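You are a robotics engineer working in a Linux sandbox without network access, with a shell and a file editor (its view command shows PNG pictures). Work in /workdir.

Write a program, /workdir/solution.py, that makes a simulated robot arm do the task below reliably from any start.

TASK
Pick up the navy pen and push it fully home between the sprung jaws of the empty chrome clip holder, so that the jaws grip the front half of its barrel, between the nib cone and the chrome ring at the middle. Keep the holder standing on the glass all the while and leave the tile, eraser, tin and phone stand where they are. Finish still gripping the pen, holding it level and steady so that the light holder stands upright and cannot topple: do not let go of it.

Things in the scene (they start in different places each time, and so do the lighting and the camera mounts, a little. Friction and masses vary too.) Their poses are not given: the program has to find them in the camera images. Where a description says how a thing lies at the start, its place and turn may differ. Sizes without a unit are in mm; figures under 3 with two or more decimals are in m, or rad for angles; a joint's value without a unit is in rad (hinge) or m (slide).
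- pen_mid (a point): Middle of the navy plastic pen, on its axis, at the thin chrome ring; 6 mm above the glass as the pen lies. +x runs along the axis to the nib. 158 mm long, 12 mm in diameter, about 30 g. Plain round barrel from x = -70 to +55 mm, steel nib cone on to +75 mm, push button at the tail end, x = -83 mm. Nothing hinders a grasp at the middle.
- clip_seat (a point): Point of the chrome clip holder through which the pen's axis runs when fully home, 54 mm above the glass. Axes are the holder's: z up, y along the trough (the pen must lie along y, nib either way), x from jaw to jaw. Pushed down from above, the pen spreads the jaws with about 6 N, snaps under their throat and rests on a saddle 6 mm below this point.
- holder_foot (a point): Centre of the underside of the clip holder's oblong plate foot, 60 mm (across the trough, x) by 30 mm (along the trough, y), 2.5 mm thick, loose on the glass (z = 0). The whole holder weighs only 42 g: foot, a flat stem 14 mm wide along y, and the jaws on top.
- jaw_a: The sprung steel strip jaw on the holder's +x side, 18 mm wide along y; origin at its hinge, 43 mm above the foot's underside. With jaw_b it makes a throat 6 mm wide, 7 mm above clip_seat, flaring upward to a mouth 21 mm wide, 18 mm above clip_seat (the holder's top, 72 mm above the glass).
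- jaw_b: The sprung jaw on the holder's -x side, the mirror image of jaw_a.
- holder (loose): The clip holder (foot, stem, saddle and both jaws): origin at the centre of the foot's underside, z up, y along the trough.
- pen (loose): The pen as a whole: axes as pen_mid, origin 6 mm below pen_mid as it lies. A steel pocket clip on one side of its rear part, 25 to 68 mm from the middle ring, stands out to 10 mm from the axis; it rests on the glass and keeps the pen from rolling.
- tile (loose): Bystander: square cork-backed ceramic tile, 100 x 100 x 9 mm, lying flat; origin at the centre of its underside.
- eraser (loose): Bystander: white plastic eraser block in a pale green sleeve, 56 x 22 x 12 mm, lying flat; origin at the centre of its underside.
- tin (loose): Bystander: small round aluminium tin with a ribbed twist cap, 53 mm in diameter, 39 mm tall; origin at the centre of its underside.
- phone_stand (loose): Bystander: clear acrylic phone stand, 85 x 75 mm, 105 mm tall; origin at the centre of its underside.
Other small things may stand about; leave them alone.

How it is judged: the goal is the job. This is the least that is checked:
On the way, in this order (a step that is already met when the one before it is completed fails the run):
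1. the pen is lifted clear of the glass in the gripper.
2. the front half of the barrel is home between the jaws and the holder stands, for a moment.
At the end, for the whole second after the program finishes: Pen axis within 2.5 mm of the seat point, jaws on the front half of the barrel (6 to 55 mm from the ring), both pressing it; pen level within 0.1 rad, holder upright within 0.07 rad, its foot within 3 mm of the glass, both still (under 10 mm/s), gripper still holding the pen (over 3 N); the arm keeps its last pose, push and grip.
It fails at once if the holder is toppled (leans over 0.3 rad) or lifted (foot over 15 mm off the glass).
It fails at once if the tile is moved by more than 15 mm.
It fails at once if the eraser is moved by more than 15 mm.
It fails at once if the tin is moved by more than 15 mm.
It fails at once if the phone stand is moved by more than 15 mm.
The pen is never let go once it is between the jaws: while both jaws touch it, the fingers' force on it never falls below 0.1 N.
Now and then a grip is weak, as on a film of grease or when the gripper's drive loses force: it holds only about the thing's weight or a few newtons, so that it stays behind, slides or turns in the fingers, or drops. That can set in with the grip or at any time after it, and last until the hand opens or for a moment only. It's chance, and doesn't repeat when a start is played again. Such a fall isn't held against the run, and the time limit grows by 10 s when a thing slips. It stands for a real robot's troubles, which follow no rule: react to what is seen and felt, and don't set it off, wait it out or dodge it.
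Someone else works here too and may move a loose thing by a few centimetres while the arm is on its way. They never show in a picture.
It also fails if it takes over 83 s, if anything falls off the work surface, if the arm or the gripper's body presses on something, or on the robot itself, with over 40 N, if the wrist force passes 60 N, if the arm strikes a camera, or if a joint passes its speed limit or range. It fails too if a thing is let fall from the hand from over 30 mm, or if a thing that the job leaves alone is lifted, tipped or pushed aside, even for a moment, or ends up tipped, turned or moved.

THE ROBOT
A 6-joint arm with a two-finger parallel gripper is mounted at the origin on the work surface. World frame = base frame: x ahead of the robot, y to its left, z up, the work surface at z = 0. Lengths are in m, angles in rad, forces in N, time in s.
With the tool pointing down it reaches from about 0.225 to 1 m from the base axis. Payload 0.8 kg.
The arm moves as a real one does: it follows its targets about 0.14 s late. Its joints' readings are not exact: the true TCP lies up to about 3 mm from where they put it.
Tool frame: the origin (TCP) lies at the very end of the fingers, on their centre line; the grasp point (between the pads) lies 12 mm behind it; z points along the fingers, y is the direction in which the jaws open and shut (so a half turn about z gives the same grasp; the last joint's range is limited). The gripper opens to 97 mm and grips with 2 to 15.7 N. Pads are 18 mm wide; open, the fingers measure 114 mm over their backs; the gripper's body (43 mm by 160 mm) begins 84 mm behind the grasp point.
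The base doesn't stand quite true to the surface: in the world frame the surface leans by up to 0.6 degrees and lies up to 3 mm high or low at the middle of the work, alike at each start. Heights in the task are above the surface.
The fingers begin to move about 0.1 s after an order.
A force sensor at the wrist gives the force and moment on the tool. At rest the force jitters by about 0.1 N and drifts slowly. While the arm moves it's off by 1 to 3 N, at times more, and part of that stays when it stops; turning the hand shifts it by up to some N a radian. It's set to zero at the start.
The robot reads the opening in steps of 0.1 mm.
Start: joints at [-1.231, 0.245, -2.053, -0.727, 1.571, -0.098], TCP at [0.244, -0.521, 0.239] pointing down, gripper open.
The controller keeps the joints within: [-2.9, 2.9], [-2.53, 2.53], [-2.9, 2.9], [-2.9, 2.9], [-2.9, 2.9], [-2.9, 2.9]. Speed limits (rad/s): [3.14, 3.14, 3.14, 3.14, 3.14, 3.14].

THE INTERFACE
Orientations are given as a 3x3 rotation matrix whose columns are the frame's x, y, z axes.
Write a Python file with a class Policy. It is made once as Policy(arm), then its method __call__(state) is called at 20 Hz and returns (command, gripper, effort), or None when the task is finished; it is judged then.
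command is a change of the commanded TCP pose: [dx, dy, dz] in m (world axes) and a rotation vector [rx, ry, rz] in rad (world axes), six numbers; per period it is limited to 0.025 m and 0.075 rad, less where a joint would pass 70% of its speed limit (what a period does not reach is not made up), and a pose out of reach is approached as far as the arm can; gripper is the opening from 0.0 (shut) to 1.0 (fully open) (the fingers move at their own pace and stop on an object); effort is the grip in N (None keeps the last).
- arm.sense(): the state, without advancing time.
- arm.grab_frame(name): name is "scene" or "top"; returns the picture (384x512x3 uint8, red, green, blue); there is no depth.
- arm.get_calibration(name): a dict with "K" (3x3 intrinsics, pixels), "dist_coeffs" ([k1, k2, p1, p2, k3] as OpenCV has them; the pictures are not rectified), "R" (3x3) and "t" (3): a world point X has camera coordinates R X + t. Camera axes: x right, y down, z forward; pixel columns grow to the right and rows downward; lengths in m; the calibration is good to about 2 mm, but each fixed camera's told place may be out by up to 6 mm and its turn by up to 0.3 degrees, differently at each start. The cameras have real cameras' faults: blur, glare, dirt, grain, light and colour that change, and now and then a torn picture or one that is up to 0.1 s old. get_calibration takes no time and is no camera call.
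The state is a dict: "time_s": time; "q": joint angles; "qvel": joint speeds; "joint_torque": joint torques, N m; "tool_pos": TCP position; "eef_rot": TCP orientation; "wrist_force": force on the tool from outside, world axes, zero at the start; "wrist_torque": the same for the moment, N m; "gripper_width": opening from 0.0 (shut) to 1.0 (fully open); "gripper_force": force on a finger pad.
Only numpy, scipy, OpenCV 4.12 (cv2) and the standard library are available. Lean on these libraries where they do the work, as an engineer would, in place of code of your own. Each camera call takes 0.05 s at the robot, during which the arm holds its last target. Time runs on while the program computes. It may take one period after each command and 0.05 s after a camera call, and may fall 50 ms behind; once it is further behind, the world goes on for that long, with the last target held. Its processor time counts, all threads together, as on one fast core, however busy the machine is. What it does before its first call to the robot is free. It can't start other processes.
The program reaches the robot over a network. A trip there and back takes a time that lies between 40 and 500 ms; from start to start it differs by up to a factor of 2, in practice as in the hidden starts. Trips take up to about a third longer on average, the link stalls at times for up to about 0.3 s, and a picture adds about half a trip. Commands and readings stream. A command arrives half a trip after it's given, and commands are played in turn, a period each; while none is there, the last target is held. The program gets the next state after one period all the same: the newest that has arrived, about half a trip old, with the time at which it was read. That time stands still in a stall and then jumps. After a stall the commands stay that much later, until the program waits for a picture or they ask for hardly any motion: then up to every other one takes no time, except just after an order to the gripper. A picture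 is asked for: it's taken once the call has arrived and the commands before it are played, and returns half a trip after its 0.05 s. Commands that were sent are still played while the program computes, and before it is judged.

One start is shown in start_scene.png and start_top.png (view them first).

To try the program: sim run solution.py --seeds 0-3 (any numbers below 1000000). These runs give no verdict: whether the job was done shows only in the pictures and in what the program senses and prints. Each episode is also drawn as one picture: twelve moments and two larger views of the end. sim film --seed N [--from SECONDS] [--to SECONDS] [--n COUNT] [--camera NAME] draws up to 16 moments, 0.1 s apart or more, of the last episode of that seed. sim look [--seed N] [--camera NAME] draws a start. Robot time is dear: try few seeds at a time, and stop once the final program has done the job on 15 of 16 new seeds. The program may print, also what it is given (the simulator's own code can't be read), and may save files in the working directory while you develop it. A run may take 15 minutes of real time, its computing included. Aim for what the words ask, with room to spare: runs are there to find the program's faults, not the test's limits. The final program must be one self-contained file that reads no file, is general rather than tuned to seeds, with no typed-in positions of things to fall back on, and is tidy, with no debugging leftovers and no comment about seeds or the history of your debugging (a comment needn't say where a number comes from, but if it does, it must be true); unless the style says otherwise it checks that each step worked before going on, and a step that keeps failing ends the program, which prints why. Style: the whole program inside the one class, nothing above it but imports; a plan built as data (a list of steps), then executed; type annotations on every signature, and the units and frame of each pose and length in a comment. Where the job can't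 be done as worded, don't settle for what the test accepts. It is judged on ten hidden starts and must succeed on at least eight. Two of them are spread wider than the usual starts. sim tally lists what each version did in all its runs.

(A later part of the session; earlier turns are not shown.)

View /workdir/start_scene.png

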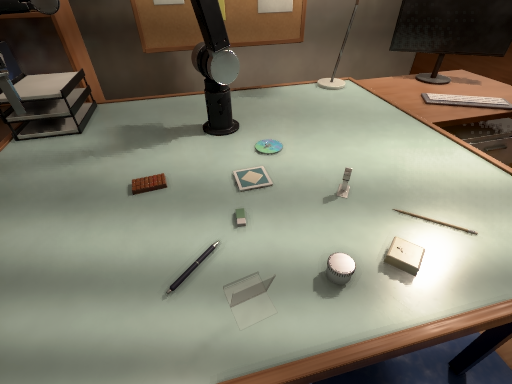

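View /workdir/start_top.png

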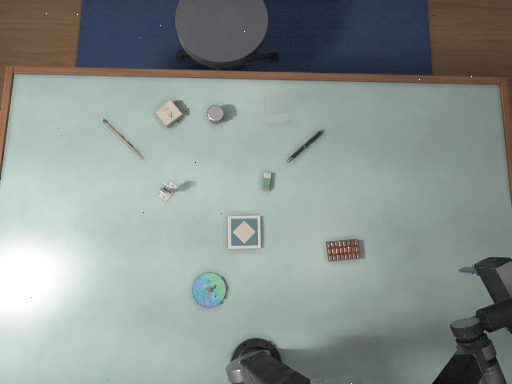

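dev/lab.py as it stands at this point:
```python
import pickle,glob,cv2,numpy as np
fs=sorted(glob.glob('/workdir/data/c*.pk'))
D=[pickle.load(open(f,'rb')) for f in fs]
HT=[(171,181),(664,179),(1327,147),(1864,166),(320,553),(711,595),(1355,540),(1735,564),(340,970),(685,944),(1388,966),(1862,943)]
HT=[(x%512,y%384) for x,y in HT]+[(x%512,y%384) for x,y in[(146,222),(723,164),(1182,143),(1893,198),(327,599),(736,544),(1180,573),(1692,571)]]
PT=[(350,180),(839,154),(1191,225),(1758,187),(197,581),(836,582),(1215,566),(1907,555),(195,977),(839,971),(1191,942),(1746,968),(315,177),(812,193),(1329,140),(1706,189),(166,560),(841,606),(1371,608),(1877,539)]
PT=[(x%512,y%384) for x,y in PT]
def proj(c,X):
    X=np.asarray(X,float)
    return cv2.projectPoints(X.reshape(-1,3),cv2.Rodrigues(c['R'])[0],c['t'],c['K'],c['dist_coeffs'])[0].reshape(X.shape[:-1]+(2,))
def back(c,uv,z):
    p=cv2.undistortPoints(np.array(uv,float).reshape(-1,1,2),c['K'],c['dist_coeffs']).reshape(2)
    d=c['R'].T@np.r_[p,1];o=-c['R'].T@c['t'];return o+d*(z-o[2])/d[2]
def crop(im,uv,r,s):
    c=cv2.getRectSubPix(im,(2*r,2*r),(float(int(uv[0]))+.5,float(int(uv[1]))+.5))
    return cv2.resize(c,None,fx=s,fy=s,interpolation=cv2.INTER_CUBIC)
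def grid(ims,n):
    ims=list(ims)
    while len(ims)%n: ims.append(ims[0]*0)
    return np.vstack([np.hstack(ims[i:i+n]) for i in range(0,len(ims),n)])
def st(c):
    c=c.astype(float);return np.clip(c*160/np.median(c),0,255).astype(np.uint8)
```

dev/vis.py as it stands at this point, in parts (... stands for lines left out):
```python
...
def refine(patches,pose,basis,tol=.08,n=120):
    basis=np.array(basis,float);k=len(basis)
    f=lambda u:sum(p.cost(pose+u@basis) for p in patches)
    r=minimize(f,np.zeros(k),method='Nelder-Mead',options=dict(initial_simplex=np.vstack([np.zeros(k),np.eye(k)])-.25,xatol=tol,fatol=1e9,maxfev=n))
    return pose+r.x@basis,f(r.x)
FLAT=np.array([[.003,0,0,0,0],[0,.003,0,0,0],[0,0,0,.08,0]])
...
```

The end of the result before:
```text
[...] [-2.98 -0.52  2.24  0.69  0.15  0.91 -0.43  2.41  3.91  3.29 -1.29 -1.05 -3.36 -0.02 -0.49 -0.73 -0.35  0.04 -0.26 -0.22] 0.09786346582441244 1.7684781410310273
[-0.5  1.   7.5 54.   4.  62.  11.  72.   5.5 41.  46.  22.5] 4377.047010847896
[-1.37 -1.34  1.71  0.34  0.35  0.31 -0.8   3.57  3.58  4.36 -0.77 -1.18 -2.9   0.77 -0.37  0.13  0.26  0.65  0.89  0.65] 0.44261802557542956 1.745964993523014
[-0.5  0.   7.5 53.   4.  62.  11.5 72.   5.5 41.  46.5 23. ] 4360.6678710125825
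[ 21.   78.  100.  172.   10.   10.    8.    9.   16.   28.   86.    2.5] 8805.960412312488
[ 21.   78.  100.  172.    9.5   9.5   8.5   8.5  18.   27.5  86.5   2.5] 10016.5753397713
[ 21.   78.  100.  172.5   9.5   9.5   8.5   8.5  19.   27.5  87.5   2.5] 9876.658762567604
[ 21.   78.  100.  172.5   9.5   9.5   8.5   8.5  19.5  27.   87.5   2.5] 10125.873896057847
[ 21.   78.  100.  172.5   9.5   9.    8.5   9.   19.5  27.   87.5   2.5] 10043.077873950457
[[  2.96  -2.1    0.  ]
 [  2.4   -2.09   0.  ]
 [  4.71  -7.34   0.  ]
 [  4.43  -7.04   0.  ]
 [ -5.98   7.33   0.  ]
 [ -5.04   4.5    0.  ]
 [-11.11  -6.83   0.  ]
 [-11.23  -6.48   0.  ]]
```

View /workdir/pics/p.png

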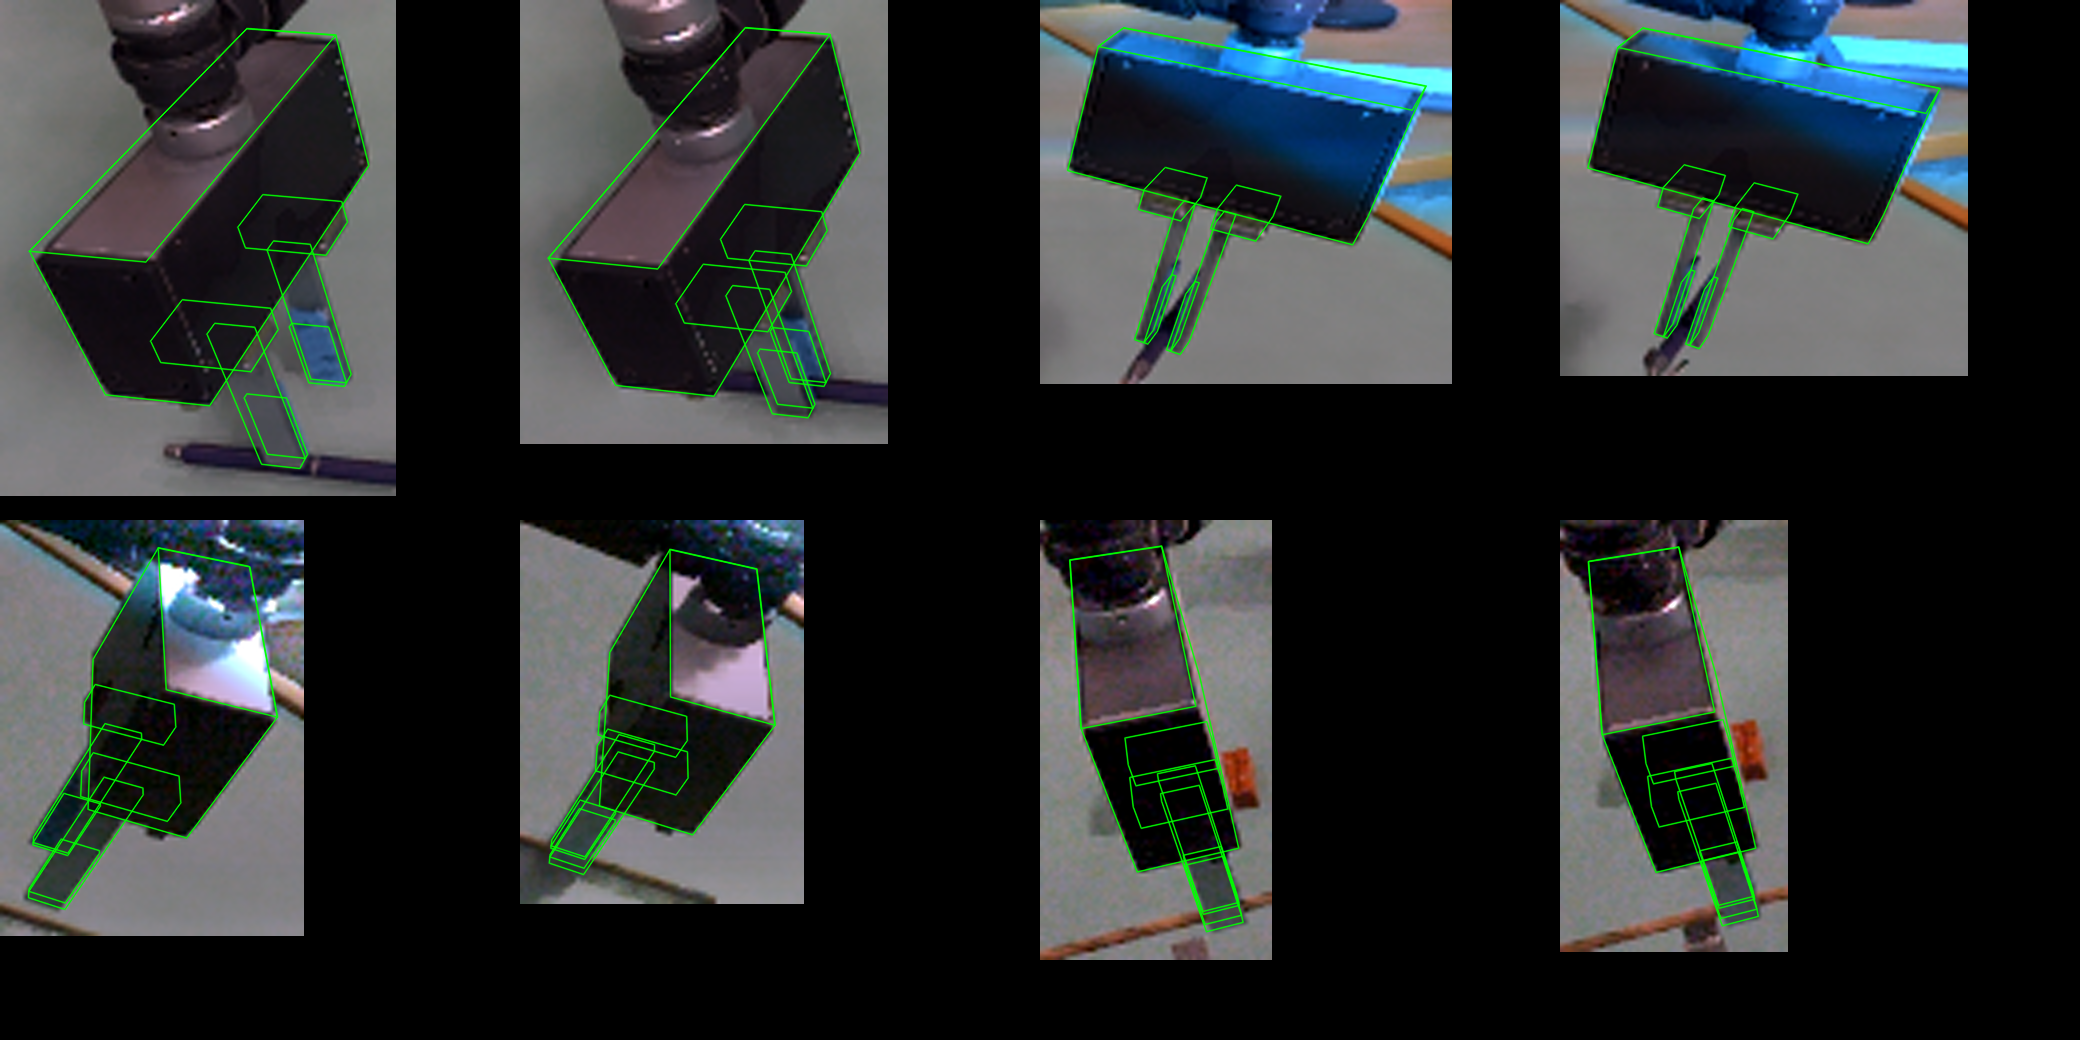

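```bash
cd /workdir; cat > solution.py <<'E'
from __future__ import annotations

import itertools
from collections import Counter, deque
from typing import Any, Callable, Iterator, NamedTuple, Sequence

import cv2
import numpy as np
from scipy.optimize import minimize
from scipy.spatial.transform import Rotation


class Policy:
    """Picks up the navy pen and presses it home into the sprung clip holder.

    Lengths are in m, angles in rad, forces in N and times in s, unless marked otherwise.
    A pose is [x, y, z, yaw, pitch] in the world frame: the thing's x axis heads along yaw
    and rises by pitch. The hand's pose is that of the TCP, fingers down at pitch 0.
    A shape is an array (part, corner, xyz) of convex parts.

    Things are found by drawing their shapes and comparing the drawing with the pictures.
    Pen and hand are measured against the holder in the same pictures, so that the errors of
    the cameras and of the arm cancel. The height of the glass and the snap are felt.
    """

    PERIOD = 0.05               # s between commands
    CAMERAS = ("top", "scene")
    TRIES = 3                   # failures of one step that end the program

    FULL_OPENING = 0.097        # m between the pads
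    PICK_OPENING = 0.042        # m between the pads on the way down to the pen
    GRIP = 15.7                 # N
    WRIST_RANGE = 2.5           # rad of the last joint that may be used

    PEN_RADIUS = 0.006          # m
    SEAT_HEIGHT = 0.054         # m from the glass up to the pen's axis when it is home
    GRASP_AT = 0.002            # m from the ring towards the nib
    LEVER = 0.024               # m along the pen, fingers to jaws: short, or the pen turns

    LOOK_HEIGHT = 0.07          # m, world z of the TCP for the last look at the lying pen
    CARRY_HEIGHT = 0.15         # m, world z of the TCP: even a dangling pen clears the holder
    ALIGN_HEIGHT = 0.034        # m from the seat up to the pen's axis while they are lined up

    STEPS = np.diag([0.003, 0.003, 0.003, 0.06, 0.05])  # first steps of a fit, per pose entry

    class Fault(Exception):
        """A step did not work; `remedy` names the plan that follows (None: give up)."""

        def __init__(self, reason: str, remedy: str | None) -> None:
            super().__init__(reason)
            self.remedy = remedy

    class Style(NamedTuple):
        """How a drawing is compared with a picture."""
        weights: tuple[float, float, float]  # of brightness, redness and blueness
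        outlier: float                       # misfit beyond which a pixel counts for less

    class Sighting(NamedTuple):
        """A thing as one camera has it."""
        pose: np.ndarray  # world frame, by that camera's calibration
        score: float      # 0 to 1: how well the picture shows the thing

    CHROME = Style((0.3, 1.0, 0.5), 0.06)  # told from the glass by hue, which shadows keep
    DARK = Style((1.0, 2.0, 1.0), 0.2)

    class Camera:
        """A fixed camera, and what the bare glass looks like in it."""

        def __init__(self, calibration: dict[str, Any]) -> None:
            self.matrix = np.asarray(calibration["K"])
            self.radial = np.asarray(calibration["dist_coeffs"])[[4, 1, 0]]
            self.rotation = np.asarray(calibration["R"])
            self.told_eye = -self.rotation.T @ np.asarray(calibration["t"])  # m, world
            self.eye = self.told_eye       # m, world; shifted so that the cameras agree
            self.glass = np.empty(0)       # picture of the bare glass
            self.bare = np.empty(0)        # pixels that showed only glass in the survey
            self.contrast = np.empty(0)    # brightness, redness, blueness against the glass

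        def project(self, points: np.ndarray) -> np.ndarray:
            """Pixels (column, row) of points given in m, world frame."""
            local = (points - self.eye) @ self.rotation.T
            flat = local[..., :2] / local[..., 2:]
            square = (flat * flat).sum(-1, keepdims=True)
            flat = flat * (1 + square * np.polyval(self.radial, square))
            return flat * np.diag(self.matrix)[:2] + self.matrix[:2, 2]

        def sample(self, image: np.ndarray, points: np.ndarray) -> np.ndarray:
            """The image's values at a grid of points (m, world frame)."""
            return cv2.remap(image, self.project(points).astype(np.float32), None, cv2.INTER_LINEAR)

        def outline(self, shape: np.ndarray, margin: int) -> np.ndarray:
            """Mask of the pixels within `margin` pixels of a shape (m, world frame)."""
            mask = np.zeros(self.bare.shape, np.uint8)
            for part in self.project(shape).round().astype(np.int32):
                cv2.fillConvexPoly(mask, cv2.convexHull(part), 1)
            disc = cv2.getStructuringElement(cv2.MORPH_ELLIPSE, (2 * margin + 1,) * 2)
            return cv2.dilate(mask, disc) > 0

        def compare(self, picture: np.ndarray) -> None:
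            """Sets `contrast`, row by row so as to take out exposure and flicker."""
            ratio = (picture + 4) / (self.glass + 4)
            ratio /= np.median(ratio[:, ::3], axis=1, keepdims=True)
            red, green, blue = cv2.split(ratio)
            self.contrast = np.dstack([(red + green + blue) / 3 - 1, red - green, blue - green])

        def learn_glass(self, picture: np.ndarray) -> None:
            """Learns the bare glass from a picture with the arm out of the way."""
            median = cv2.medianBlur(picture.astype(np.uint8), 41).astype(np.float32)
            self.glass = cv2.GaussianBlur(median, (0, 0), 3)
            self.compare(picture)
            smooth = np.abs(cv2.GaussianBlur(self.contrast, (0, 0), 1))
            plain = (smooth[..., 0] < 0.15) & (smooth[..., 1] < 0.07)
            weight = cv2.erode(plain.astype(np.float32), np.ones((5, 5)))[..., None] + 0.01
            known = np.where(weight > 0.5, picture, self.glass) * weight
            self.glass = (cv2.GaussianBlur(known, (0, 0), 9)
                          / cv2.GaussianBlur(weight, (0, 0), 9)[..., None])
            self.compare(picture)
            green = self.glass[..., 1]
            self.bare = plain & (green > 0.55 * np.median(green)) & (self.glass[..., 0] < 1.2 * green)

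    class Patch:
        """The pixels about a shape, explained by drawing it with one free colour per part."""

        FINE = 4  # drawn pixels per picture pixel, each way

        def __init__(self, camera: Policy.Camera, style: Policy.Style, shape: np.ndarray,
                     margin: int, usable: np.ndarray | bool = True, flat: int = 0) -> None:
            """`margin` is in pixels; a drawing's first `flat` parts lie under all the others."""
            self.camera, self.style, self.flat = camera, style, flat
            mask = camera.outline(shape, margin) & usable
            left, top, width, height = cv2.boundingRect(mask.astype(np.uint8))
            self.corner, self.size = np.array([left, top]), (max(height, 1), max(width, 1))
            window = np.s_[top:top + self.size[0], left:left + self.size[1]]
            self.used = np.flatnonzero(mask[window])
            seen = cv2.GaussianBlur(camera.contrast[window], (3, 3), 0.5) * np.float32(style.weights)
            self.seen = seen.reshape(-1, 3)[self.used]
            rows, columns = (np.arange(n * self.FINE) // self.FINE for n in self.size)
            self.pixel = rows[:, None] * self.size[1] + columns
            self.colours = np.empty(0)  # per part, against the background, of the last drawing
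            self.areas = np.empty(0)    # pixels per part, of the last drawing

        def loss(self, misfit: np.ndarray) -> float:
            return float(np.log1p((misfit * misfit).sum(1) / self.style.outlier ** 2).sum())

        def cost(self, shape: np.ndarray) -> float:
            """Misfit between the picture and the drawing of a shape (m, world frame)."""
            count = len(shape) + 1
            corners = (self.camera.project(shape) - self.corner + 0.5) * self.FINE - 0.5
            corners = (corners * 16).round().astype(np.int32)
            depth = np.linalg.norm(shape.mean(1) - self.camera.eye, axis=1)
            depth[:self.flat] = 100 - np.arange(self.flat)
            labels = np.zeros(self.pixel.shape, np.uint8)
            for part in np.argsort(-depth):
                cv2.fillConvexPoly(labels, cv2.convexHull(corners[part]), int(part) + 1, shift=4)
            cover = np.bincount((self.pixel * count + labels).ravel(), minlength=np.prod(self.size) * count)
            cover = cover.astype(np.float32).reshape(*self.size, count) / self.FINE ** 2
            cover = cv2.GaussianBlur(cover, (5, 5), 0.7).reshape(-1, count)[self.used]
            cover[:, 0] = 1
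            colours = np.linalg.solve(cover.T @ cover + 0.05 * np.eye(count), cover.T @ self.seen)
            self.colours, self.areas = colours[1:] / self.style.weights, cover[:, 1:].sum(0)
            return self.loss(self.seen - cover @ colours)

        def explained(self, shape: np.ndarray) -> float:
            """The share of the patch's contrast that the shape accounts for."""
            cost = self.cost(shape)
            return 1 - cost / (self.loss(self.seen - np.median(self.seen, 0)) + 1e-6) if len(self.seen) else 0.0

    # ---------------------------------------------------------------- plan and execution

    def __init__(self, arm: Any) -> None:
        cv2.setNumThreads(1)
        self.holder_parts = self.build_holder()
        self.pen_parts = self.build_pen()

        pick = [self.reach_pen, self.touch_glass, self.grip_pen, self.lift_pen]
        place = [self.carry_to_holder, self.line_up, self.press_home, self.confirm_seated]
        self.plan = [self.survey, *pick, *place]
        self.remedies = {
            "search": [self.release, self.park, self.survey, *pick, *place],
            "pick again": [self.release, *pick, *place],
            "regrip": [self.withdraw, self.lay_pen_down, self.release, *pick, *place],
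            "place again": [self.withdraw, *place],
            "search holder": [self.withdraw, self.park, self.survey, *place],
        }

        self.arm = arm
        self.cameras = {name: self.Camera(arm.get_calibration(name)) for name in self.CAMERAS}
        self.state: dict[str, Any] = arm.sense()
        self.target = self.hand_pose()       # pose last ordered for the hand
        self.home = self.target.copy()       # pose in which the arm hides nothing
        self.opening = self.FULL_OPENING     # m, as ordered
        self.holding = False
        self.shifts: dict[str, dict[str, np.ndarray]] = {}  # m, world: per thing, per camera
        self.pen = np.zeros(5)               # pose of the ring where the pen last lay
        self.holder = np.zeros(5)            # pose of the holder's foot
        self.glass_z: float | None = None    # m, world z of the TCP on the glass, as read
        self.pick_pose = np.zeros(5)         # pose of the hand when it closed
        self.nib_turn = 0.0                  # rad from the hand's yaw to the pen's: 0 or pi
        self.in_hand = np.zeros(3)           # ring ahead of and above the TCP (m), pen's pitch
        self.hand_error = np.zeros(3)        # m, world: the TCP as seen less the TCP as read
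        self.snapped = False
        self.commands = self.execute()

    def __call__(self, state: dict[str, Any]) -> tuple[np.ndarray, float, float] | None:
        self.state = state
        command = next(self.commands, None)
        return None if command is None else (command, self.opening / self.FULL_OPENING, self.GRIP)

    def execute(self) -> Iterator[np.ndarray]:
        """Runs the plan; a step that fails swaps what is left of it for a remedy."""
        steps, failures = deque(self.plan), Counter()
        while steps:
            step = steps.popleft()
            try:
                for command in step():
                    yield command
                    if self.holding and self.width() < self.PEN_RADIUS:
                        self.holding = False
                        remedy = "pick again" if step == self.lift_pen else "search"
                        raise self.Fault("the pen is gone from the fingers", remedy)
            except self.Fault as fault:
                failures[step] += 1
                if fault.remedy is None or failures[step] >= self.TRIES:
                    print(f"giving up at {step.__name__}: {fault}")
                    return
                print(f"{self.state['time_s']:.1f} s, {step.__name__}: {fault}; next: {fault.remedy}")
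                steps = deque(self.remedies[fault.remedy])
        print("done: the pen is home and held")

    # ---------------------------------------------------------------- steps

    def survey(self) -> Iterator[np.ndarray]:
        """Finds the holder, and the pen unless it is in the hand, over the whole work area."""
        yield from self.pause(0.05)
        for camera in self.cameras.values():
            camera.eye = camera.told_eye
            camera.learn_glass(self.picture(camera))
        remedy = "search holder" if self.holding else "search"
        self.holder = self.find_anywhere("holder", remedy)
        if not self.holding:
            self.pen = self.find_anywhere("pen", remedy)

    def reach_pen(self) -> Iterator[np.ndarray]:
        """Brings the open hand over the pen, following it if it has been moved."""
        self.opening = self.PICK_OPENING
        for _ in range(self.TRIES):
            goal = self.grasp_pose()
            if np.linalg.norm(goal[:2] - self.target[:2]) > 0.02:
                yield from self.move(self.at_height(goal, self.CARRY_HEIGHT))
            yield from self.move(self.at_height(goal, self.LOOK_HEIGHT))
            yield from self.settle()
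            self.look("pen", ["scene"])
            before, self.pen = self.pen, self.find_again("pen", self.pen, "search")
            if np.linalg.norm(self.pen[:2] - before[:2]) < 0.015:
                return
        raise self.Fault("the pen does not stay where it is seen", "search")

    def touch_glass(self) -> Iterator[np.ndarray]:
        """Lowers the fingers about the pen until they feel the glass, then eases off."""
        goal = self.grasp_pose()
        yield from self.move(self.at_height(goal, 0.022), speed=0.1)
        yield from self.settle()
        expected = 0.0 if self.glass_z is None else self.glass_z  # m, world z
        rest = yield from self.resting_force()
        while self.state["wrist_force"][2] - rest < 2.0:
            if self.target[2] < -0.015:
                raise self.Fault("the glass was not felt", "pick again")
            yield self.creep(0.015 if self.target[2] > expected + 0.006 else 0.003)
        contact = float(self.state["tool_pos"][2])
        if contact > expected + (0.009 if self.glass_z is None else 0.018):
            raise self.Fault("a finger came down on something", "pick again")
        if self.glass_z is None or contact < self.glass_z + 0.005:
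            self.glass_z = contact
        yield from self.move(self.at_height(goal, contact + 0.006))
        yield from self.move(self.at_height(goal, contact + 0.001))
        yield from self.settle()
        self.pick_pose = self.at_height(goal, contact + 0.001)
        rise = self.state["tool_pos"][2] - contact
        self.in_hand = np.array([-self.GRASP_AT, self.PEN_RADIUS - rise, 0.0])

    def grip_pen(self) -> Iterator[np.ndarray]:
        """Shuts the fingers, gently at first so as not to flick the pen away."""
        while self.opening > 0:
            self.opening = max(0.0, self.opening - 0.003)
            yield np.zeros(6)
        widths = deque([1.0] * 8, maxlen=8)
        for _ in range(40):
            yield np.zeros(6)
            widths.append(self.width())
            if np.ptp(widths) < 0.0003 and self.state["gripper_force"] > 0.8 * self.GRIP:
                break
        if abs(self.width() - 2 * self.PEN_RADIUS) > 0.002:
            raise self.Fault(f"the fingers shut to {self.width() * 1000:.1f} mm", "pick again")
        self.check_grip("pick again")
        self.holding = True

    def lift_pen(self) -> Iterator[np.ndarray]:
        yield from self.move(self.at_height(self.target, self.CARRY_HEIGHT), speed=0.15)
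        self.check_grip("regrip")

    def carry_to_holder(self) -> Iterator[np.ndarray]:
        """From high above the holder, checks where it now stands and how the pen is held."""
        yield from self.move(self.at_height(self.seat_pose(0.0), self.CARRY_HEIGHT))
        yield from self.settle()
        self.look("holder", ["scene"])
        seen = self.find_again("holder", self.holder, "search holder")
        if self.differs(seen, self.holder):
            self.holder = seen
        self.measure_hand(["scene"])
        self.check_held_pen()

    def line_up(self) -> Iterator[np.ndarray]:
        """Just above the jaws, measures pen and hand in both cameras and corrects the aim."""
        for _ in range(self.TRIES):
            goal = self.seat_pose(self.ALIGN_HEIGHT)
            if np.linalg.norm(goal[:2] - self.target[:2]) > 0.01:
                yield from self.move(self.at_height(goal, self.target[2]))
            yield from self.move(goal, speed=0.1)
            yield from self.settle()
            self.look("holder", self.CAMERAS)
            seen = self.measure_holder()
            if seen.score < 0.3 or self.differs(seen.pose, self.holder):
                raise self.Fault("the holder is not where it was", "place again")
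            self.measure_hand(self.CAMERAS)
            self.check_held_pen()
            if np.linalg.norm(self.seat_pose(self.ALIGN_HEIGHT)[:3] - goal[:3]) < 0.006:
                return
        raise self.Fault("the pen does not line up with the jaws", "place again")

    def press_home(self) -> Iterator[np.ndarray]:
        """Presses down until the force has risen at the throat and fallen again behind it."""
        seat_z = self.seat_pose(0.0)[2]  # m, world z of the TCP with the pen home
        yield from self.move(self.seat_pose(0.026))
        yield from self.settle()
        rest = yield from self.resting_force()
        forces, peak, peak_z = deque([0.0] * 3, maxlen=3), 0.0, seat_z
        self.snapped = False
        while not self.snapped:
            yield self.creep(0.006)
            forces.append(self.state["wrist_force"][2] - rest)
            force, z = np.mean(forces), self.state["tool_pos"][2]
            if force > peak:
                peak, peak_z = force, z
            self.snapped = peak > 1.5 and force < 0.5 * peak and z < seat_z + 0.011
            weak = self.state["gripper_force"] < 0.5 * self.GRIP
            if weak or force > 12 or z < seat_z + (0.005 if peak < 1.2 else 0.0):
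                break
        yield from self.pause(0.05)
        self.rest_force = rest
        if self.snapped:
            yield from self.bed_down()

    def confirm_seated(self) -> Iterator[np.ndarray]:
        """Looks at the result, and turns the hand about the seat if the pen is not level."""
        for _ in range(self.TRIES):
            yield from self.settle()
            self.look("holder", self.CAMERAS)
            seen = self.measure_holder()
            if seen.score > 0.3:
                self.holder = seen.pose
            pen = self.measure_pen(self.CAMERAS)
            seat = self.holder[:3] + [0, 0, self.SEAT_HEIGHT]
            along, across, above = (pen[:3] - seat) @ self.axes(pen)
            if np.hypot(across, above) > (0.008 if self.snapped else 0.004):
                raise self.Fault("the pen did not go into the jaws", "regrip")
            self.snapped = True
            if not 0.008 < -along < 0.052:
                raise self.Fault("the jaws are not on the front half of the barrel", None)
            if abs(pen[4]) < 0.035:
                break
            goal = self.target.copy()
            goal[4] -= pen[4] * np.cos(self.nib_turn)
            pivot = seat - self.hand_error
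            goal[:3] = pivot + self.axes(goal) @ self.axes(self.target).T @ (self.hand_pose()[:3] - pivot)
            goal[2] += 0.001
            yield from self.move(goal, speed=0.01)
            yield from self.settle()
            yield from self.bed_down()
        else:
            raise self.Fault("the pen does not stay level", None)
        if self.state["gripper_force"] < 3.0:
            raise self.Fault("the pen is home but the grip is too weak", None)

    def withdraw(self) -> Iterator[np.ndarray]:
        """Rises straight up, slowly until clear of the jaws."""
        if self.target[2] < 0.08:
            yield from self.move(self.at_height(self.target, 0.08), speed=0.04)
        yield from self.move(self.at_height(self.target, self.CARRY_HEIGHT))

    def lay_pen_down(self) -> Iterator[np.ndarray]:
        """Puts the pen back where it was picked up; a tilted pen levels out on the glass."""
        yield from self.move(self.at_height(self.pick_pose, self.CARRY_HEIGHT))
        yield from self.move(self.at_height(self.pick_pose, 0.09))
        yield from self.pause(0.3)
        rest = yield from self.resting_force()
        while self.target[2] > self.pick_pose[2] + 0.002 and self.state["wrist_force"][2] - rest < 8:
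            yield self.creep(0.05 if self.target[2] > self.pick_pose[2] + 0.012 else 0.015)
        yield from self.settle()

    def release(self) -> Iterator[np.ndarray]:
        """Opens the hand and takes it up clear of whatever lies on the glass."""
        self.holding, self.opening = False, self.PICK_OPENING
        yield from self.pause(0.5)
        yield from self.move(self.at_height(self.target, max(self.target[2], self.LOOK_HEIGHT)))

    def park(self) -> Iterator[np.ndarray]:
        yield from self.move(self.at_height(self.target, max(self.target[2], self.CARRY_HEIGHT)))
        yield from self.move(self.home)
        yield from self.settle()

    # ---------------------------------------------------------------- checks and goals

    def width(self) -> float:
        """The opening between the pads, m."""
        return self.state["gripper_width"] * self.FULL_OPENING

    def check_grip(self, remedy: str) -> None:
        if self.state["gripper_force"] < 0.6 * self.GRIP:
            raise self.Fault(f"the grip is only {self.state['gripper_force']:.1f} N", remedy)

    def check_held_pen(self) -> None:
        ahead, _, pitch = self.in_hand
        if abs(pitch) > 0.08 or not 0.016 < self.LEVER - ahead < 0.045:
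            raise self.Fault(f"the pen is held {ahead * 1000:.0f} mm off and {pitch:.2f} rad aslant", "regrip")
        self.check_grip("regrip")

    @staticmethod
    def differs(one: np.ndarray, other: np.ndarray) -> bool:
        """Whether two poses of the holder differ by more than a fit's scatter."""
        return bool(np.linalg.norm(one[:2] - other[:2]) > 0.0025 or abs(np.sin(one[3] - other[3])) > 0.1)

    def hand_pose(self) -> np.ndarray:
        """The hand's pose as the arm reads it, with the yaw that the last joint really has."""
        x_axis, q = self.state["eef_rot"][:, 0], self.state["q"]
        yaw = self.nearest(np.arctan2(x_axis[1], x_axis[0]), q[0] - q[5])
        return np.r_[self.state["tool_pos"], yaw, np.arcsin(x_axis[2])]

    def grasp_pose(self) -> np.ndarray:
        """The hand's pose for gripping the lying pen; also settles which way the nib points."""
        point = self.pen[:3] + self.GRASP_AT * self.axes(self.pen)[:, 0]
        yaw = self.nearest(self.pen[3], self.target[3], np.pi)
        bearing = np.arctan2(point[1], point[0])
        if abs(yaw - bearing) > 2.0:
            yaw = self.nearest(yaw, bearing, np.pi)
        self.nib_turn = 0.0 if np.cos(yaw - self.pen[3]) > 0 else np.pi
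        return np.r_[point, yaw, 0.0]

    def seat_pose(self, above: float) -> np.ndarray:
        """The hand's pose that holds the pen along the trough, `above` m over the seat.

        The nib points towards the scene camera, which then sees the jaws in front of the
        fingers, unless the wrist cannot turn that far.
        """
        seat = self.holder[:3] + [0, 0, self.SEAT_HEIGHT + above]
        towards, bearing = self.cameras["scene"].told_eye - seat, np.arctan2(seat[1], seat[0])
        heading = self.nearest(self.holder[3] + np.pi / 2, np.arctan2(towards[1], towards[0]), np.pi)
        yaws = [self.nearest(heading + turn - self.nib_turn, bearing) for turn in (0.0, np.pi)]
        yaw = yaws[0] if abs(yaws[0] - bearing) < self.WRIST_RANGE else yaws[1]
        pen_axes = self.axes(np.r_[seat, yaw + self.nib_turn, 0.0])
        point = seat - pen_axes @ [self.LEVER, 0.0, self.in_hand[1]] - self.hand_error
        return np.r_[point, yaw, -self.in_hand[2] * np.cos(self.nib_turn)]

    # ---------------------------------------------------------------- motion

    def order(self, pose: np.ndarray) -> np.ndarray:
        """The command that takes the ordered pose of the hand to `pose`."""
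        turn = Rotation.from_matrix(self.axes(pose) @ self.axes(self.target).T).as_rotvec()
        command, self.target = np.r_[pose[:3] - self.target[:3], turn], pose
        return command

    def move(self, goal: np.ndarray, speed: float = 0.28) -> Iterator[np.ndarray]:
        """Moves the hand smoothly and straight to a pose, at a mean `speed` in m/s."""
        start, change = self.target, goal - self.target
        swing = np.arctan2(goal[1], goal[0]) - np.arctan2(start[1], start[0])  # rad, of the base
        seconds = max(np.linalg.norm(change[:3]) / speed, abs(change[3]) / 0.9,
                      abs(change[3] - swing) / 1.2, abs(change[4]) / 0.3, 0.25)
        for share in np.linspace(0, 1, int(seconds / self.PERIOD) + 2)[1:]:
            yield self.order(start + change * share ** 2 * (3 - 2 * share))

    def creep(self, speed: float) -> np.ndarray:
        """One period straight down at `speed` m/s, never far ahead of where the arm is."""
        lead = self.state["tool_pos"][2] - self.target[2]
        drop = speed * self.PERIOD if lead < 0.0015 + 0.7 * speed else 0.0
        return self.order(self.at_height(self.target, self.target[2] - drop))

    def pause(self, seconds: float) -> Iterator[np.ndarray]:
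        for _ in range(round(seconds / self.PERIOD)):
            yield np.zeros(6)

    def settle(self) -> Iterator[np.ndarray]:
        """Waits until the arm is at rest, and makes up what the controller left out."""
        for _ in range(self.TRIES):
            yield from self.pause(0.45)
            track = deque(maxlen=4)
            for _ in range(40):
                yield np.zeros(6)
                if not track or self.state["time_s"] > track[-1][0]:
                    track.append(np.r_[self.state["time_s"], self.state["q"]])
                if len(track) == track.maxlen and np.ptp(track, axis=0)[1:].max() < 0.0012:
                    break
            goal, reached = self.target, self.hand_pose()
            if np.linalg.norm(goal[:3] - reached[:3]) < 0.006 and abs(goal[3] - reached[3]) < 0.02:
                return
            self.target = reached
            yield from self.move(goal, speed=0.1)
        raise self.Fault("the arm does not reach its target", None)

    def resting_force(self) -> Iterator[np.ndarray]:
        """Returns the mean upward force that the wrist reads over a short rest."""
        forces = []
        for command in self.pause(0.2):
            yield command
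            forces.append(self.state["wrist_force"][2])
        return float(np.mean(forces))

    def bed_down(self) -> Iterator[np.ndarray]:
        """Lowers the snapped-in pen until the holder's foot bears lightly on the glass."""
        floor = self.seat_pose(0.0)[2] - 0.012  # m, world z of the TCP
        forces = deque([0.0] * 2, maxlen=2)
        yield from self.pause(0.3)
        while np.mean(forces) < 1.2 and self.target[2] > floor:
            yield self.creep(0.002)
            forces.append(self.state["wrist_force"][2] - self.rest_force)

    # ---------------------------------------------------------------- geometry

    @staticmethod
    def axes(pose: np.ndarray) -> np.ndarray:
        """A pose's x, y and z axes as columns, world frame."""
        cos, sin = np.cos(pose[3:]), np.sin(pose[3:])
        return np.array([[cos[0] * cos[1], -sin[0], -cos[0] * sin[1]],
                         [sin[0] * cos[1], cos[0], -sin[0] * sin[1]],
                         [sin[1], 0.0, cos[1]]])

    @staticmethod
    def nearest(angle: float, to: float, period: float = 2 * np.pi) -> float:
        """The equivalent of `angle`, by whole periods, that lies nearest `to`."""
        return angle + period * round((to - angle) / period)

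    @staticmethod
    def at_height(pose: np.ndarray, z: float) -> np.ndarray:
        return np.r_[pose[:2], z, pose[3:]]

    def posed(self, parts: np.ndarray, pose: np.ndarray) -> np.ndarray:
        """A shape in the world frame (m), from its parts in their own frame (m)."""
        return parts @ self.axes(pose).T + pose[:3]

    @staticmethod
    def box(x: Sequence[float], y: Sequence[float], z: Sequence[float]) -> np.ndarray:
        """A box (m) from its bounds (mm), with as many corners as any other part."""
        return np.tile(list(itertools.product(x, y, z)), (2, 1)) / 1000

    def build_holder(self) -> np.ndarray:
        """Foot, its top, two screw holes, stem, saddle and jaws; holder's frame, from mm."""
        parts = [self.box((-30, 30), (-15, 15), (0, 2.5)), self.box((-30, 30), (-15, 15), (2.5, 2.5)),
                 self.box((20.5, 24.5), (-2, 2), (2.5, 2.5)), self.box((-24.5, -20.5), (-2, 2), (2.5, 2.5)),
                 self.box((-1.5, 1.5), (-7, 7), (2.5, 41)), self.box((-5.5, 5.5), (-9, 9), (41, 47))]
        bends = [(4, 43), (7.5, 54), (4, 62), (11, 72)]  # mm, (x, z) along a jaw
        for side, strip in itertools.product((1, -1), zip(bends, bends[1:])):
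            parts.append(np.vstack([self.box((side * x - 0.3, side * x + 0.3), (-9, 9), (z, z))[:8]
                                    for x, z in strip]))
        return np.array(parts)

    @staticmethod
    def build_pen() -> np.ndarray:
        """Button, rear barrel in two, ring, front barrel in two, cone; pen's frame, from mm."""
        pieces = [((-83, 3), (-73, 3.5)), ((-73, 6), (-12, 6)), ((-12, 6), (-1, 6)), ((-1, 6), (1, 6)),
                  ((1, 6), (12, 6)), ((12, 6), (55, 6)), ((55, 5.5), (75, 1.5))]  # mm, (x, radius)
        turns = np.arange(8) * np.pi / 4
        return np.array([[(x, radius * np.cos(turn), radius * np.sin(turn))
                          for x, radius in piece for turn in turns] for piece in pieces]) / 1000

    def hand_parts(self) -> np.ndarray:
        """Fingers, pads, slides and, last, the body; from mm in the hand's frame, z up."""
        gap, parts = self.width() * 500, []  # mm from the centre line to a pad
        for side in (1, -1):
            pad, back, slide = (side * (gap + y) for y in (2.5, 8.5, 27))
            parts += [self.box((-9, 9), (side * gap, pad), (0, 20)), self.box((-9, 9), (side * gap, pad), (20, 46)),
                      self.box((-9.5, 9.5), (pad, back), (0, 20)), self.box((-9.5, 9.5), (pad, back), (20, 87)),
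                      self.box((-19, 19), (pad, slide), (87, 100))]
        return np.array([*parts, self.box((-21, 21), (-78, 78), (100, 172))])

    def arm_shape(self) -> np.ndarray:
        """Hand and wrist as the cameras have them, world frame (m), from mm above the TCP."""
        hand = self.hand_pose() + np.r_[self.hand_error, 0, 0]
        wrist = np.array([self.box((-30, 30), (-28, 28), (172, 290)), self.box((-150, 0), (-28, 28), (215, 275)),
                          self.box((-215, -135), (-115, 35), (205, 290))])
        return np.vstack([self.posed(self.hand_parts(), hand),
                          self.posed(wrist, np.r_[hand[:3], self.state["q"][0], 0])])

    def held_pen_pose(self, in_hand: np.ndarray) -> np.ndarray:
        """The pen's pose as the cameras would have it, for a given seat in the fingers."""
        hand = self.hand_pose()
        pose = np.r_[hand[:3] + self.hand_error + [0, 0, in_hand[1]], hand[3] + self.nib_turn,
                     hand[4] * np.cos(self.nib_turn) + in_hand[2]]
        pose[:3] += in_hand[0] * self.axes(pose)[:, 0]
        return pose

    # ---------------------------------------------------------------- vision

    def picture(self, camera: Policy.Camera) -> np.ndarray:
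        """The median of three frames, which outvotes a torn one."""
        name = next(name for name in self.cameras if self.cameras[name] is camera)
        frames = np.sort([self.arm.grab_frame(name) for _ in range(3)], axis=0)
        self.state = self.arm.sense()
        return frames[1].astype(np.float32)

    def look(self, thing: str, names: Sequence[str]) -> None:
        """Takes new pictures, with the cameras shifted to agree about the given thing."""
        for name in names:
            camera = self.cameras[name]
            camera.eye = camera.told_eye + self.shifts[thing].get(name, 0.0)
            camera.compare(self.picture(camera))

    @staticmethod
    def descend(cost: Callable[[np.ndarray], float], start: np.ndarray, steps: np.ndarray) -> np.ndarray:
        """The least-cost vector near `start`, searched along the rows of `steps`."""
        def along(amounts: np.ndarray) -> float:
            return cost(start + amounts @ steps)

        count = len(steps)
        simplex = np.vstack([np.zeros(count), np.eye(count)]) - 1 / (count + 1)
        result = minimize(along, np.zeros(count), method="Nelder-Mead",
                          options={"initial_simplex": simplex, "xatol": 0.05, "fatol": np.inf, "maxfev": 45 * count})
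        return start + result.x @ steps

    def fit(self, patch: Policy.Patch, parts: np.ndarray, start: np.ndarray, steps: np.ndarray) -> np.ndarray:
        """The pose near `start` in which the parts best explain a patch."""
        def cost(pose: np.ndarray) -> float:
            return patch.cost(self.posed(parts, pose))

        return self.descend(cost, start, steps)

    def candidates(self, thing: str, names: Sequence[str], low: np.ndarray,
                   high: np.ndarray) -> list[dict[str, np.ndarray]]:
        """Rough poses, per camera, of oblongs like the thing between two corners (m, world)."""
        cell, border = 0.004, 0.014  # m
        length, width, z, turns, full = {"holder": (0.06, 0.03, 0.0, 12, 0.3),
                                         "pen": (0.14, 0.013, self.PEN_RADIUS, 30, 1.0)}[thing]
        x, y = np.meshgrid(np.arange(low[0], high[0], cell), np.arange(low[1], high[1], cell))
        reach = int((length / 2 + border) / cell) + 2
        u, v = np.meshgrid(*[np.arange(-reach, reach + 1, dtype=np.float32) * cell] * 2)
        yaws = np.arange(turns) * np.pi / turns
        scores = {}
        for name in names:
            camera = self.cameras[name]
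            light, red, blue = cv2.split(camera.sample(camera.contrast, np.dstack([x, y, np.full_like(x, z)])))
            signal = np.clip(red if thing == "holder" else -light - np.maximum(red - blue, 0), -0.02, full)
            layers = []
            for yaw in yaws:
                outside = np.maximum(abs(u * np.cos(yaw) + v * np.sin(yaw)) - length / 2,
                                     abs(v * np.cos(yaw) - u * np.sin(yaw)) - width / 2)
                window, oblong = np.float32(outside < border), np.float32(np.clip(0.5 - outside / cell, 0, 1))
                area = window.sum()
                template = (oblong - oblong.sum() / area) * window
                spread = cv2.filter2D(signal ** 2, -1, window) - cv2.filter2D(signal, -1, window) ** 2 / area
                layers.append(cv2.filter2D(signal, -1, template / np.linalg.norm(template))
                              / np.sqrt(np.maximum(spread, 0) + area * (0.05 * full) ** 2))
            scores[name] = np.array(layers)
        slack = np.ones((5, 5))  # cells by which the cameras may disagree
        total = sum(np.array([cv2.dilate(layer, slack) for layer in score]) for score in scores.values())
        found = []
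        for _ in range(2 * len(names) + 1):
            turn, row, column = np.unravel_index(total.argmax(), total.shape)
            distance = np.hypot(x - x[row, column], y - y[row, column])
            best = {name: np.where(distance < 3 * cell, score[turn], -1).argmax() for name, score in scores.items()}
            found.append({name: np.array([x.flat[at], y.flat[at], z, yaws[turn], 0]) for name, at in best.items()})
            total[:, distance < length / 2] = -1
        return found

    def fit_holder(self, camera: Policy.Camera, pose: np.ndarray, usable: np.ndarray | bool) -> Policy.Sighting:
        """Refines a rough pose of the standing holder."""
        for margin, scale in ((6, 1.0), (4, 0.4)):
            patch = self.Patch(camera, self.CHROME, self.posed(self.holder_parts, pose), margin, usable, flat=5)
            pose = self.fit(patch, self.holder_parts, pose, scale * self.STEPS[[0, 1, 3]])
        score = patch.explained(self.posed(self.holder_parts, pose))
        return self.Sighting(pose, score if patch.colours[1, 1] > 0.015 else 0.0)

    def fit_lying_pen(self, camera: Policy.Camera, pose: np.ndarray, usable: np.ndarray | bool) -> Policy.Sighting:
        """Refines a rough pose of the lying pen; the off-centre ring tells nib from tail."""
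        shadows = [self.box((-76, 66), (0, y), (-6, -6)) for y in (17, -17, 11, -11)]
        parts = np.vstack([shadows, self.pen_parts])
        patch = self.Patch(camera, self.DARK, self.posed(parts, pose), 4, usable, flat=len(shadows))
        pose = self.fit(patch, parts, pose, self.STEPS[[0, 1, 3]] * [1, 1, 1, 0.5, 1])

        axis = self.axes(pose)[:, 0]
        side = np.cross(axis, camera.eye - pose[:3])
        side /= np.linalg.norm(side)
        turns = np.linspace(-0.7, 0.7, 7)[:, None, None]
        skin = self.PEN_RADIUS * (np.cos(turns) * np.cross(side, axis) + np.sin(turns) * side)
        points = pose[:3] + skin + np.arange(-120, 121)[:, None] / 1000 * axis
        light, red, blue = camera.sample(camera.contrast, points).mean(0).T  # one per mm along the pen
        darkness = -np.median(light[70:170])
        profile = light / max(darkness, 0.1)
        slides = np.arange(-25, 26)  # mm, places of the ring that are tried

        def mean(first: int, last: int) -> np.ndarray:
            """Mean brightness between two distances (mm) from the ring, per way and place."""
            reach = np.array([1, -1])[:, None, None] * np.arange(first, last + 1)
            return profile[120 + slides[:, None] + reach].mean(2)

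        ring = mean(-1, 1) - np.maximum(mean(-9, -5), mean(5, 9))
        cone = np.minimum(mean(57, 64), -0.7) - mean(45, 52)
        button = np.minimum(mean(-82, -75), -0.7) - mean(-70, -63)
        match = 2 * np.clip(ring, -0.05, 0.15) + 0.2 * ring + np.clip(cone, 0, 0.35) + np.clip(button, 0, 0.35)
        way, slide = np.unravel_index(match.argmax(), match.shape)
        pose = pose + np.r_[slides[slide] / 1000 * axis, way * np.pi, 0]
        navy = darkness - max(np.median((red - blue)[70:170]), 0)
        return self.Sighting(pose, float(np.clip(navy / 0.5, 0, 1) * np.clip(match.max(), 0, 1)))

    def sight(self, thing: str, names: Sequence[str], low: np.ndarray, high: np.ndarray,
              usable: np.ndarray | bool = True) -> dict[str, Policy.Sighting]:
        """The best of the candidates for a thing between two corners (m, world frame)."""
        fit = self.fit_holder if thing == "holder" else self.fit_lying_pen
        fitted = [{name: fit(self.cameras[name], pose, usable) for name, pose in rough.items()}
                  for rough in self.candidates(thing, names, low, high)]
        self.dbg = fitted
        return fitted[int(np.argmax([sum(seen.score for seen in views.values()) for views in fitted]))]

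    def find_anywhere(self, thing: str, remedy: str) -> np.ndarray:
        """A thing's pose as the mean of the cameras' views; notes how each camera differs."""
        views = self.sight(thing, self.CAMERAS, np.array([0.15, -0.6]), np.array([0.95, 0.6]))
        best = max((seen.score, name) for name, seen in views.items())[1]
        if views[best].score < 0.5:
            raise self.Fault(f"the {thing} is not to be seen", remedy)
        good = {}
        for name, (pose, score) in views.items():
            yaw = self.nearest(pose[3], views[best].pose[3], np.pi if thing == "holder" else 2 * np.pi)
            if score > 0.5 * views[best].score and abs(yaw - views[best].pose[3]) < 0.2:
                good[name] = np.r_[pose[:3], yaw, 0]
        mean = np.mean(list(good.values()), axis=0)
        self.shifts[thing] = {name: mean[:3] - pose[:3] for name, pose in good.items()}
        return mean

    def find_again(self, thing: str, near: np.ndarray, remedy: str) -> np.ndarray:
        """A thing's pose from the scene camera, within a hand's breadth of a former pose."""
        usable = ~self.cameras["scene"].outline(self.arm_shape(), 5)
        seen = self.sight(thing, ["scene"], near[:2] - 0.14, near[:2] + 0.14, usable)["scene"]
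        if seen.score < 0.4:
            raise self.Fault(f"the {thing} is no longer to be seen", remedy)
        return seen.pose

    def measure_holder(self) -> Policy.Sighting:
        """The holder as the scene camera has it past the pen and the hand."""
        camera = self.cameras["scene"]
        front = np.vstack([self.arm_shape(), self.posed(self.pen_parts, self.held_pen_pose(self.in_hand))])
        return self.fit_holder(camera, self.holder, ~camera.outline(front, 4))

    def backdrop(self, camera: Policy.Camera) -> np.ndarray:
        """Mask of the pixels in which only glass or the holder lies behind the hand."""
        return camera.bare | camera.outline(self.posed(self.holder_parts, self.holder), 3)

    def measure_hand(self, names: Sequence[str]) -> None:
        """Updates `hand_error` and `in_hand`: the hand gives a ray, the pen the rest."""
        camera, hand = self.cameras["scene"], self.hand_pose()
        parts, holder = self.hand_parts(), self.posed(self.holder_parts, self.holder)
        self.hand_error[2] = -self.glass_z
        lower = np.minimum(parts, [1, 1, 0.11])  # m: the body's top is too far from the TCP to help
        pose = hand + np.r_[self.hand_error, 0, 0]
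        for margin, steps in ((9, 2 * self.STEPS[:2]), (4, 0.5 * self.STEPS[:3])):
            pen = self.posed(self.pen_parts, self.held_pen_pose(self.in_hand))
            usable = camera.bare & ~camera.outline(np.vstack([pen, holder]), 2)
            pose = self.fit(self.Patch(camera, self.DARK, self.posed(lower, pose), margin, usable), parts, pose, steps)
            ray = pose[:3] - camera.eye
            self.hand_error = camera.eye + ray * (hand[2] - self.glass_z - camera.eye[2]) / ray[2] - hand[:3]
        self.dbg_hand = self.hand_error.copy()
        pen = self.measure_pen(names)
        pen_axes = self.axes(pen)
        level_z = pen[2] - self.in_hand[0] * pen_axes[2, 0] - self.in_hand[1]  # m, world z of the TCP
        tcp = camera.eye + ray * (level_z - camera.eye[2]) / ray[2]
        ahead, across, _ = (pen[:3] - tcp - [0, 0, self.in_hand[1]]) @ pen_axes
        self.hand_error = tcp + across * pen_axes[:, 1] - hand[:3]
        self.in_hand = np.array([ahead, self.in_hand[1], pen[4] - hand[4] * np.cos(self.nib_turn)])
        self.dbg_across = across

    def measure_pen(self, names: Sequence[str]) -> np.ndarray:
        """The pose of the pen in the fingers, from those cameras that agree on the holder."""
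        holder, arm = self.posed(self.holder_parts, self.holder), self.arm_shape()
        expected = self.held_pen_pose(self.in_hand)
        fixed = np.vstack([holder, arm[:len(self.hand_parts())]])

        def patches(shape: np.ndarray, margin: int) -> list[Policy.Patch]:
            cameras = {name: self.cameras[name] for name in names if name == "scene" or name in self.shifts["holder"]}
            return [self.Patch(camera, self.DARK, shape, margin, flat=5, usable=self.backdrop(camera)
                               & ~camera.outline(arm if name == "top" else arm[-4:], 2))
                    for name, camera in cameras.items()]

        def cost(pose: np.ndarray) -> float:
            shape = np.vstack([fixed, self.posed(self.pen_parts, pose)])
            doubt = ((pose[2] - expected[2]) / 0.0015) ** 2
            return sum(patch.cost(shape) for patch in views) + min(doubt, 2 * np.sqrt(doubt))

        tilts = np.r_[-1.5:-0.55:0.15, -0.48:0.5:0.08, 0.6:1.55:0.15]
        guesses = [self.held_pen_pose(np.r_[self.in_hand[:2], tilt]) for tilt in tilts]
        views = patches(np.vstack([self.posed(self.pen_parts, guess) for guess in guesses]), 5)
        pose = min(guesses, key=cost)
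        steps = np.c_[self.axes(pose).T * [[0.005], [0.002], [0.002]], np.zeros((3, 2))]
        steps = np.vstack([steps, self.STEPS[4]])
        for margin, scale in ((7, 1.0), (4, 0.4)):
            views = patches(self.posed(self.pen_parts, pose), margin)
            pose = self.descend(cost, pose, scale * steps)
        self.dbg_pen = (views, np.vstack([fixed, self.posed(self.pen_parts, pose)]))
        cost(pose)
        return pose
E
cat > dev/t5.py <<'E'
import sys,time;sys.path.insert(0,'/workdir')
from lab import *
from solution import Policy
np.set_printoptions(precision=2,suppress=True,linewidth=200)
class Arm:
    def __init__(s,d): s.d=d;s.i=0
    def get_calibration(s,n): return s.d['cal'][n]
    def sense(s): return s.d['st']
    def grab_frame(s,n): s.i+=1;return s.d[n][s.i%3]
for i,(d,h,p) in enumerate(zip(D,HT,PT)):
    P=Policy(Arm(d));t=time.process_time()
    for c in P.cameras.values(): c.learn_glass(P.picture(c))
    for th,uv in(('holder',h),('pen',p)):
        X=back(d['cal']['top'],uv,.006);r=P.find_anywhere(th,'')
        print(i,th,int(np.linalg.norm(r[:2]-X[:2])*1e3),list(P.shifts[th]),' '.join('%s%.2f/%.2f'%('*'*int(np.linalg.norm(v['top'].pose[:2]-X[:2])<.025),v['top'].score,v['scene'].score) for v in P.dbg),'%.1f'%((P.dbg[0]['top'].pose[3]-P.dbg[0]['scene'].pose[3])*57.3),'%.1fs'%(time.process_time()-t))
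E
OPENBLAS_NUM_THREADS=1 python3 dev/t5.py
```

```text
0 holder 6 ['top', 'scene'] *0.64/0.84 0.38/0.32 0.22/0.34 *0.69/0.84 0.32/0.33 -1.2 0.8s
0 pen 11 ['top', 'scene'] *0.96/0.80 0.23/0.10 0.18/0.17 0.12/0.31 0.01/0.12 0.3 1.8s
1 holder 6 ['top', 'scene'] *0.79/0.85 0.41/0.37 0.41/0.29 0.34/0.33 0.37/0.38 -2.5 0.8s
1 pen 9 ['top', 'scene'] *0.94/0.92 0.00/0.10 0.00/0.00 0.00/0.00 0.00/0.00 -0.5 1.8s
2 holder 4 ['top', 'scene'] *0.66/0.78 0.38/0.28 0.35/0.49 0.38/0.28 0.40/0.31 1.3 0.9s
2 pen 5 ['top', 'scene'] *0.87/0.84 0.14/0.03 0.15/0.18 0.09/0.18 0.08/0.07 -0.1 1.8s
3 holder 7 ['top', 'scene'] *0.85/0.78 0.36/0.48 0.37/0.46 0.38/0.39 0.40/0.39 0.3 0.9s
3 pen 11 ['scene'] 0.15/0.08 0.25/0.32 *0.13/0.91 0.17/0.09 0.09/0.10 -2.0 1.8s
4 holder 3 ['top', 'scene'] *0.72/0.72 0.42/0.00 0.24/0.33 -0.03/0.27 0.32/0.29 0.9 0.8s
4 pen 5 ['top', 'scene'] *0.89/0.80 0.48/0.42 0.45/0.31 0.27/0.34 0.16/0.03 -0.8 1.7s
5 holder 3 ['top', 'scene'] *0.73/0.85 0.34/0.32 0.44/0.35 0.44/0.35 0.44/0.32 1.2 0.9s
5 pen 7 ['top', 'scene'] *1.00/0.87 0.01/0.42 0.20/0.01 0.12/0.38 0.01/0.09 0.1 1.8s
6 holder 1 ['top', 'scene'] *0.82/0.77 0.37/0.26 0.40/0.31 0.34/0.30 0.34/0.23 0.0 0.8s
6 pen 6 ['top', 'scene'] *0.90/0.86 0.09/0.09 0.00/0.31 0.00/0.31 0.17/0.14 0.6 1.7s
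7 holder 2 ['top', 'scene'] *0.66/0.76 *0.66/0.75 0.40/0.26 0.39/0.25 0.41/0.15 2.0 0.7s
7 pen 2 ['top', 'scene'] *0.93/0.95 0.11/0.12 0.00/0.00 0.00/0.00 0.00/0.00 -0.3 1.6s
8 holder 7 ['top', 'scene'] *0.76/0.47 0.25/0.30 0.34/0.28 0.26/0.52 0.37/0.36 2.8 0.7s
8 pen 8 ['top', 'scene'] *0.98/0.87 0.34/0.31 0.08/0.06 0.23/0.07 0.22/0.23 -0.4 1.5s
9 holder 5 ['top', 'scene'] *0.66/0.80 0.35/0.26 0.36/0.28 0.37/0.30 0.35/0.38 5.0 0.8s
9 pen 5 ['top', 'scene'] *0.91/0.87 0.10/0.23 0.01/0.16 0.26/0.16 0.00/0.01 -0.4 1.7s
10 holder 5 ['top', 'scene'] *0.87/0.71 0.24/0.42 0.27/0.44 0.40/0.17 0.29/0.00 -1.6 0.8s
10 pen 5 ['top', 'scene'] *0.97/0.81 0.15/0.11 0.08/0.11 0.05/0.29 0.16/0.27 0.1 1.7s
11 holder 7 ['top', 'scene'] *0.71/0.82 0.38/0.41 0.38/0.43 0.38/0.31 0.40/0.12 0.7 0.8s
11 pen 7 ['top', 'scene'] *0.93/0.72 0.12/0.12 0.00/0.28 0.00/0.10 0.26/0.22 -0.2 1.6s
12 holder 9 ['top', 'scene'] *0.72/0.78 0.38/0.44 0.21/0.29 0.35/0.31 0.30/0.23 -1.4 0.8s
12 pen 8 ['top', 'scene'] *0.98/0.89 0.34/0.06 0.00/0.00 0.25/0.00 0.02/0.00 -0.3 1.6s
13 holder 2 ['top', 'scene'] *0.58/0.85 0.36/0.33 0.25/0.27 *0.58/0.85 0.12/0.43 -1.7 0.6s
13 pen 6 ['top', 'scene'] *0.97/0.93 0.18/0.11 0.06/0.12 *0.35/0.51 0.24/0.19 0.9 1.4s
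14 holder 1 ['top', 'scene'] *0.86/0.82 0.39/0.27 0.34/0.28 0.26/0.35 0.38/0.27 -0.2 0.7s
14 pen 5 ['top', 'scene'] *0.97/0.88 0.00/0.01 0.00/0.01 0.21/0.15 0.19/0.23 -0.2 1.5s
15 holder 4 ['top', 'scene'] *0.78/0.78 *0.78/0.78 0.33/0.41 0.35/0.28 0.33/0.29 -0.5 0.6s
15 pen 9 ['top', 'scene'] *0.91/0.73 0.36/0.70 *0.91/0.20 0.15/0.09 0.00/0.00 0.2 1.5s
16 holder 2 ['top'] *0.87/0.35 0.26/0.00 0.32/0.36 0.13/0.48 0.34/0.34 -0.7 1.1s
16 pen 3 ['top', 'scene'] *0.92/0.76 0.15/0.11 0.18/0.00 0.19/0.20 0.25/0.40 0.2 2.1s
17 holder 9 ['top', 'scene'] *0.64/0.75 0.38/0.28 0.38/0.33 0.34/0.40 0.37/0.29 -0.9 0.8s
17 pen 5 ['top', 'scene'] *0.84/0.87 0.10/0.88 *0.83/0.05 0.23/0.14 0.25/0.13 -0.1 1.8s
18 holder 1 ['top', 'scene'] *0.85/0.84 0.37/0.29 0.36/0.42 0.40/0.46 0.39/0.37 1.8 0.6s
18 pen 4 ['top', 'scene'] *0.90/0.90 0.00/0.34 *0.90/0.89 0.25/0.32 0.00/0.32 -0.0 1.5s
19 holder 6 ['top', 'scene'] *0.88/0.91 0.35/0.27 0.33/0.27 0.16/0.41 0.20/0.27 0.9 0.6s
19 pen 3 ['top', 'scene'] *0.97/0.85 0.16/0.15 0.29/0.85 0.00/0.11 0.26/0.13 -0.0 1.6s
```

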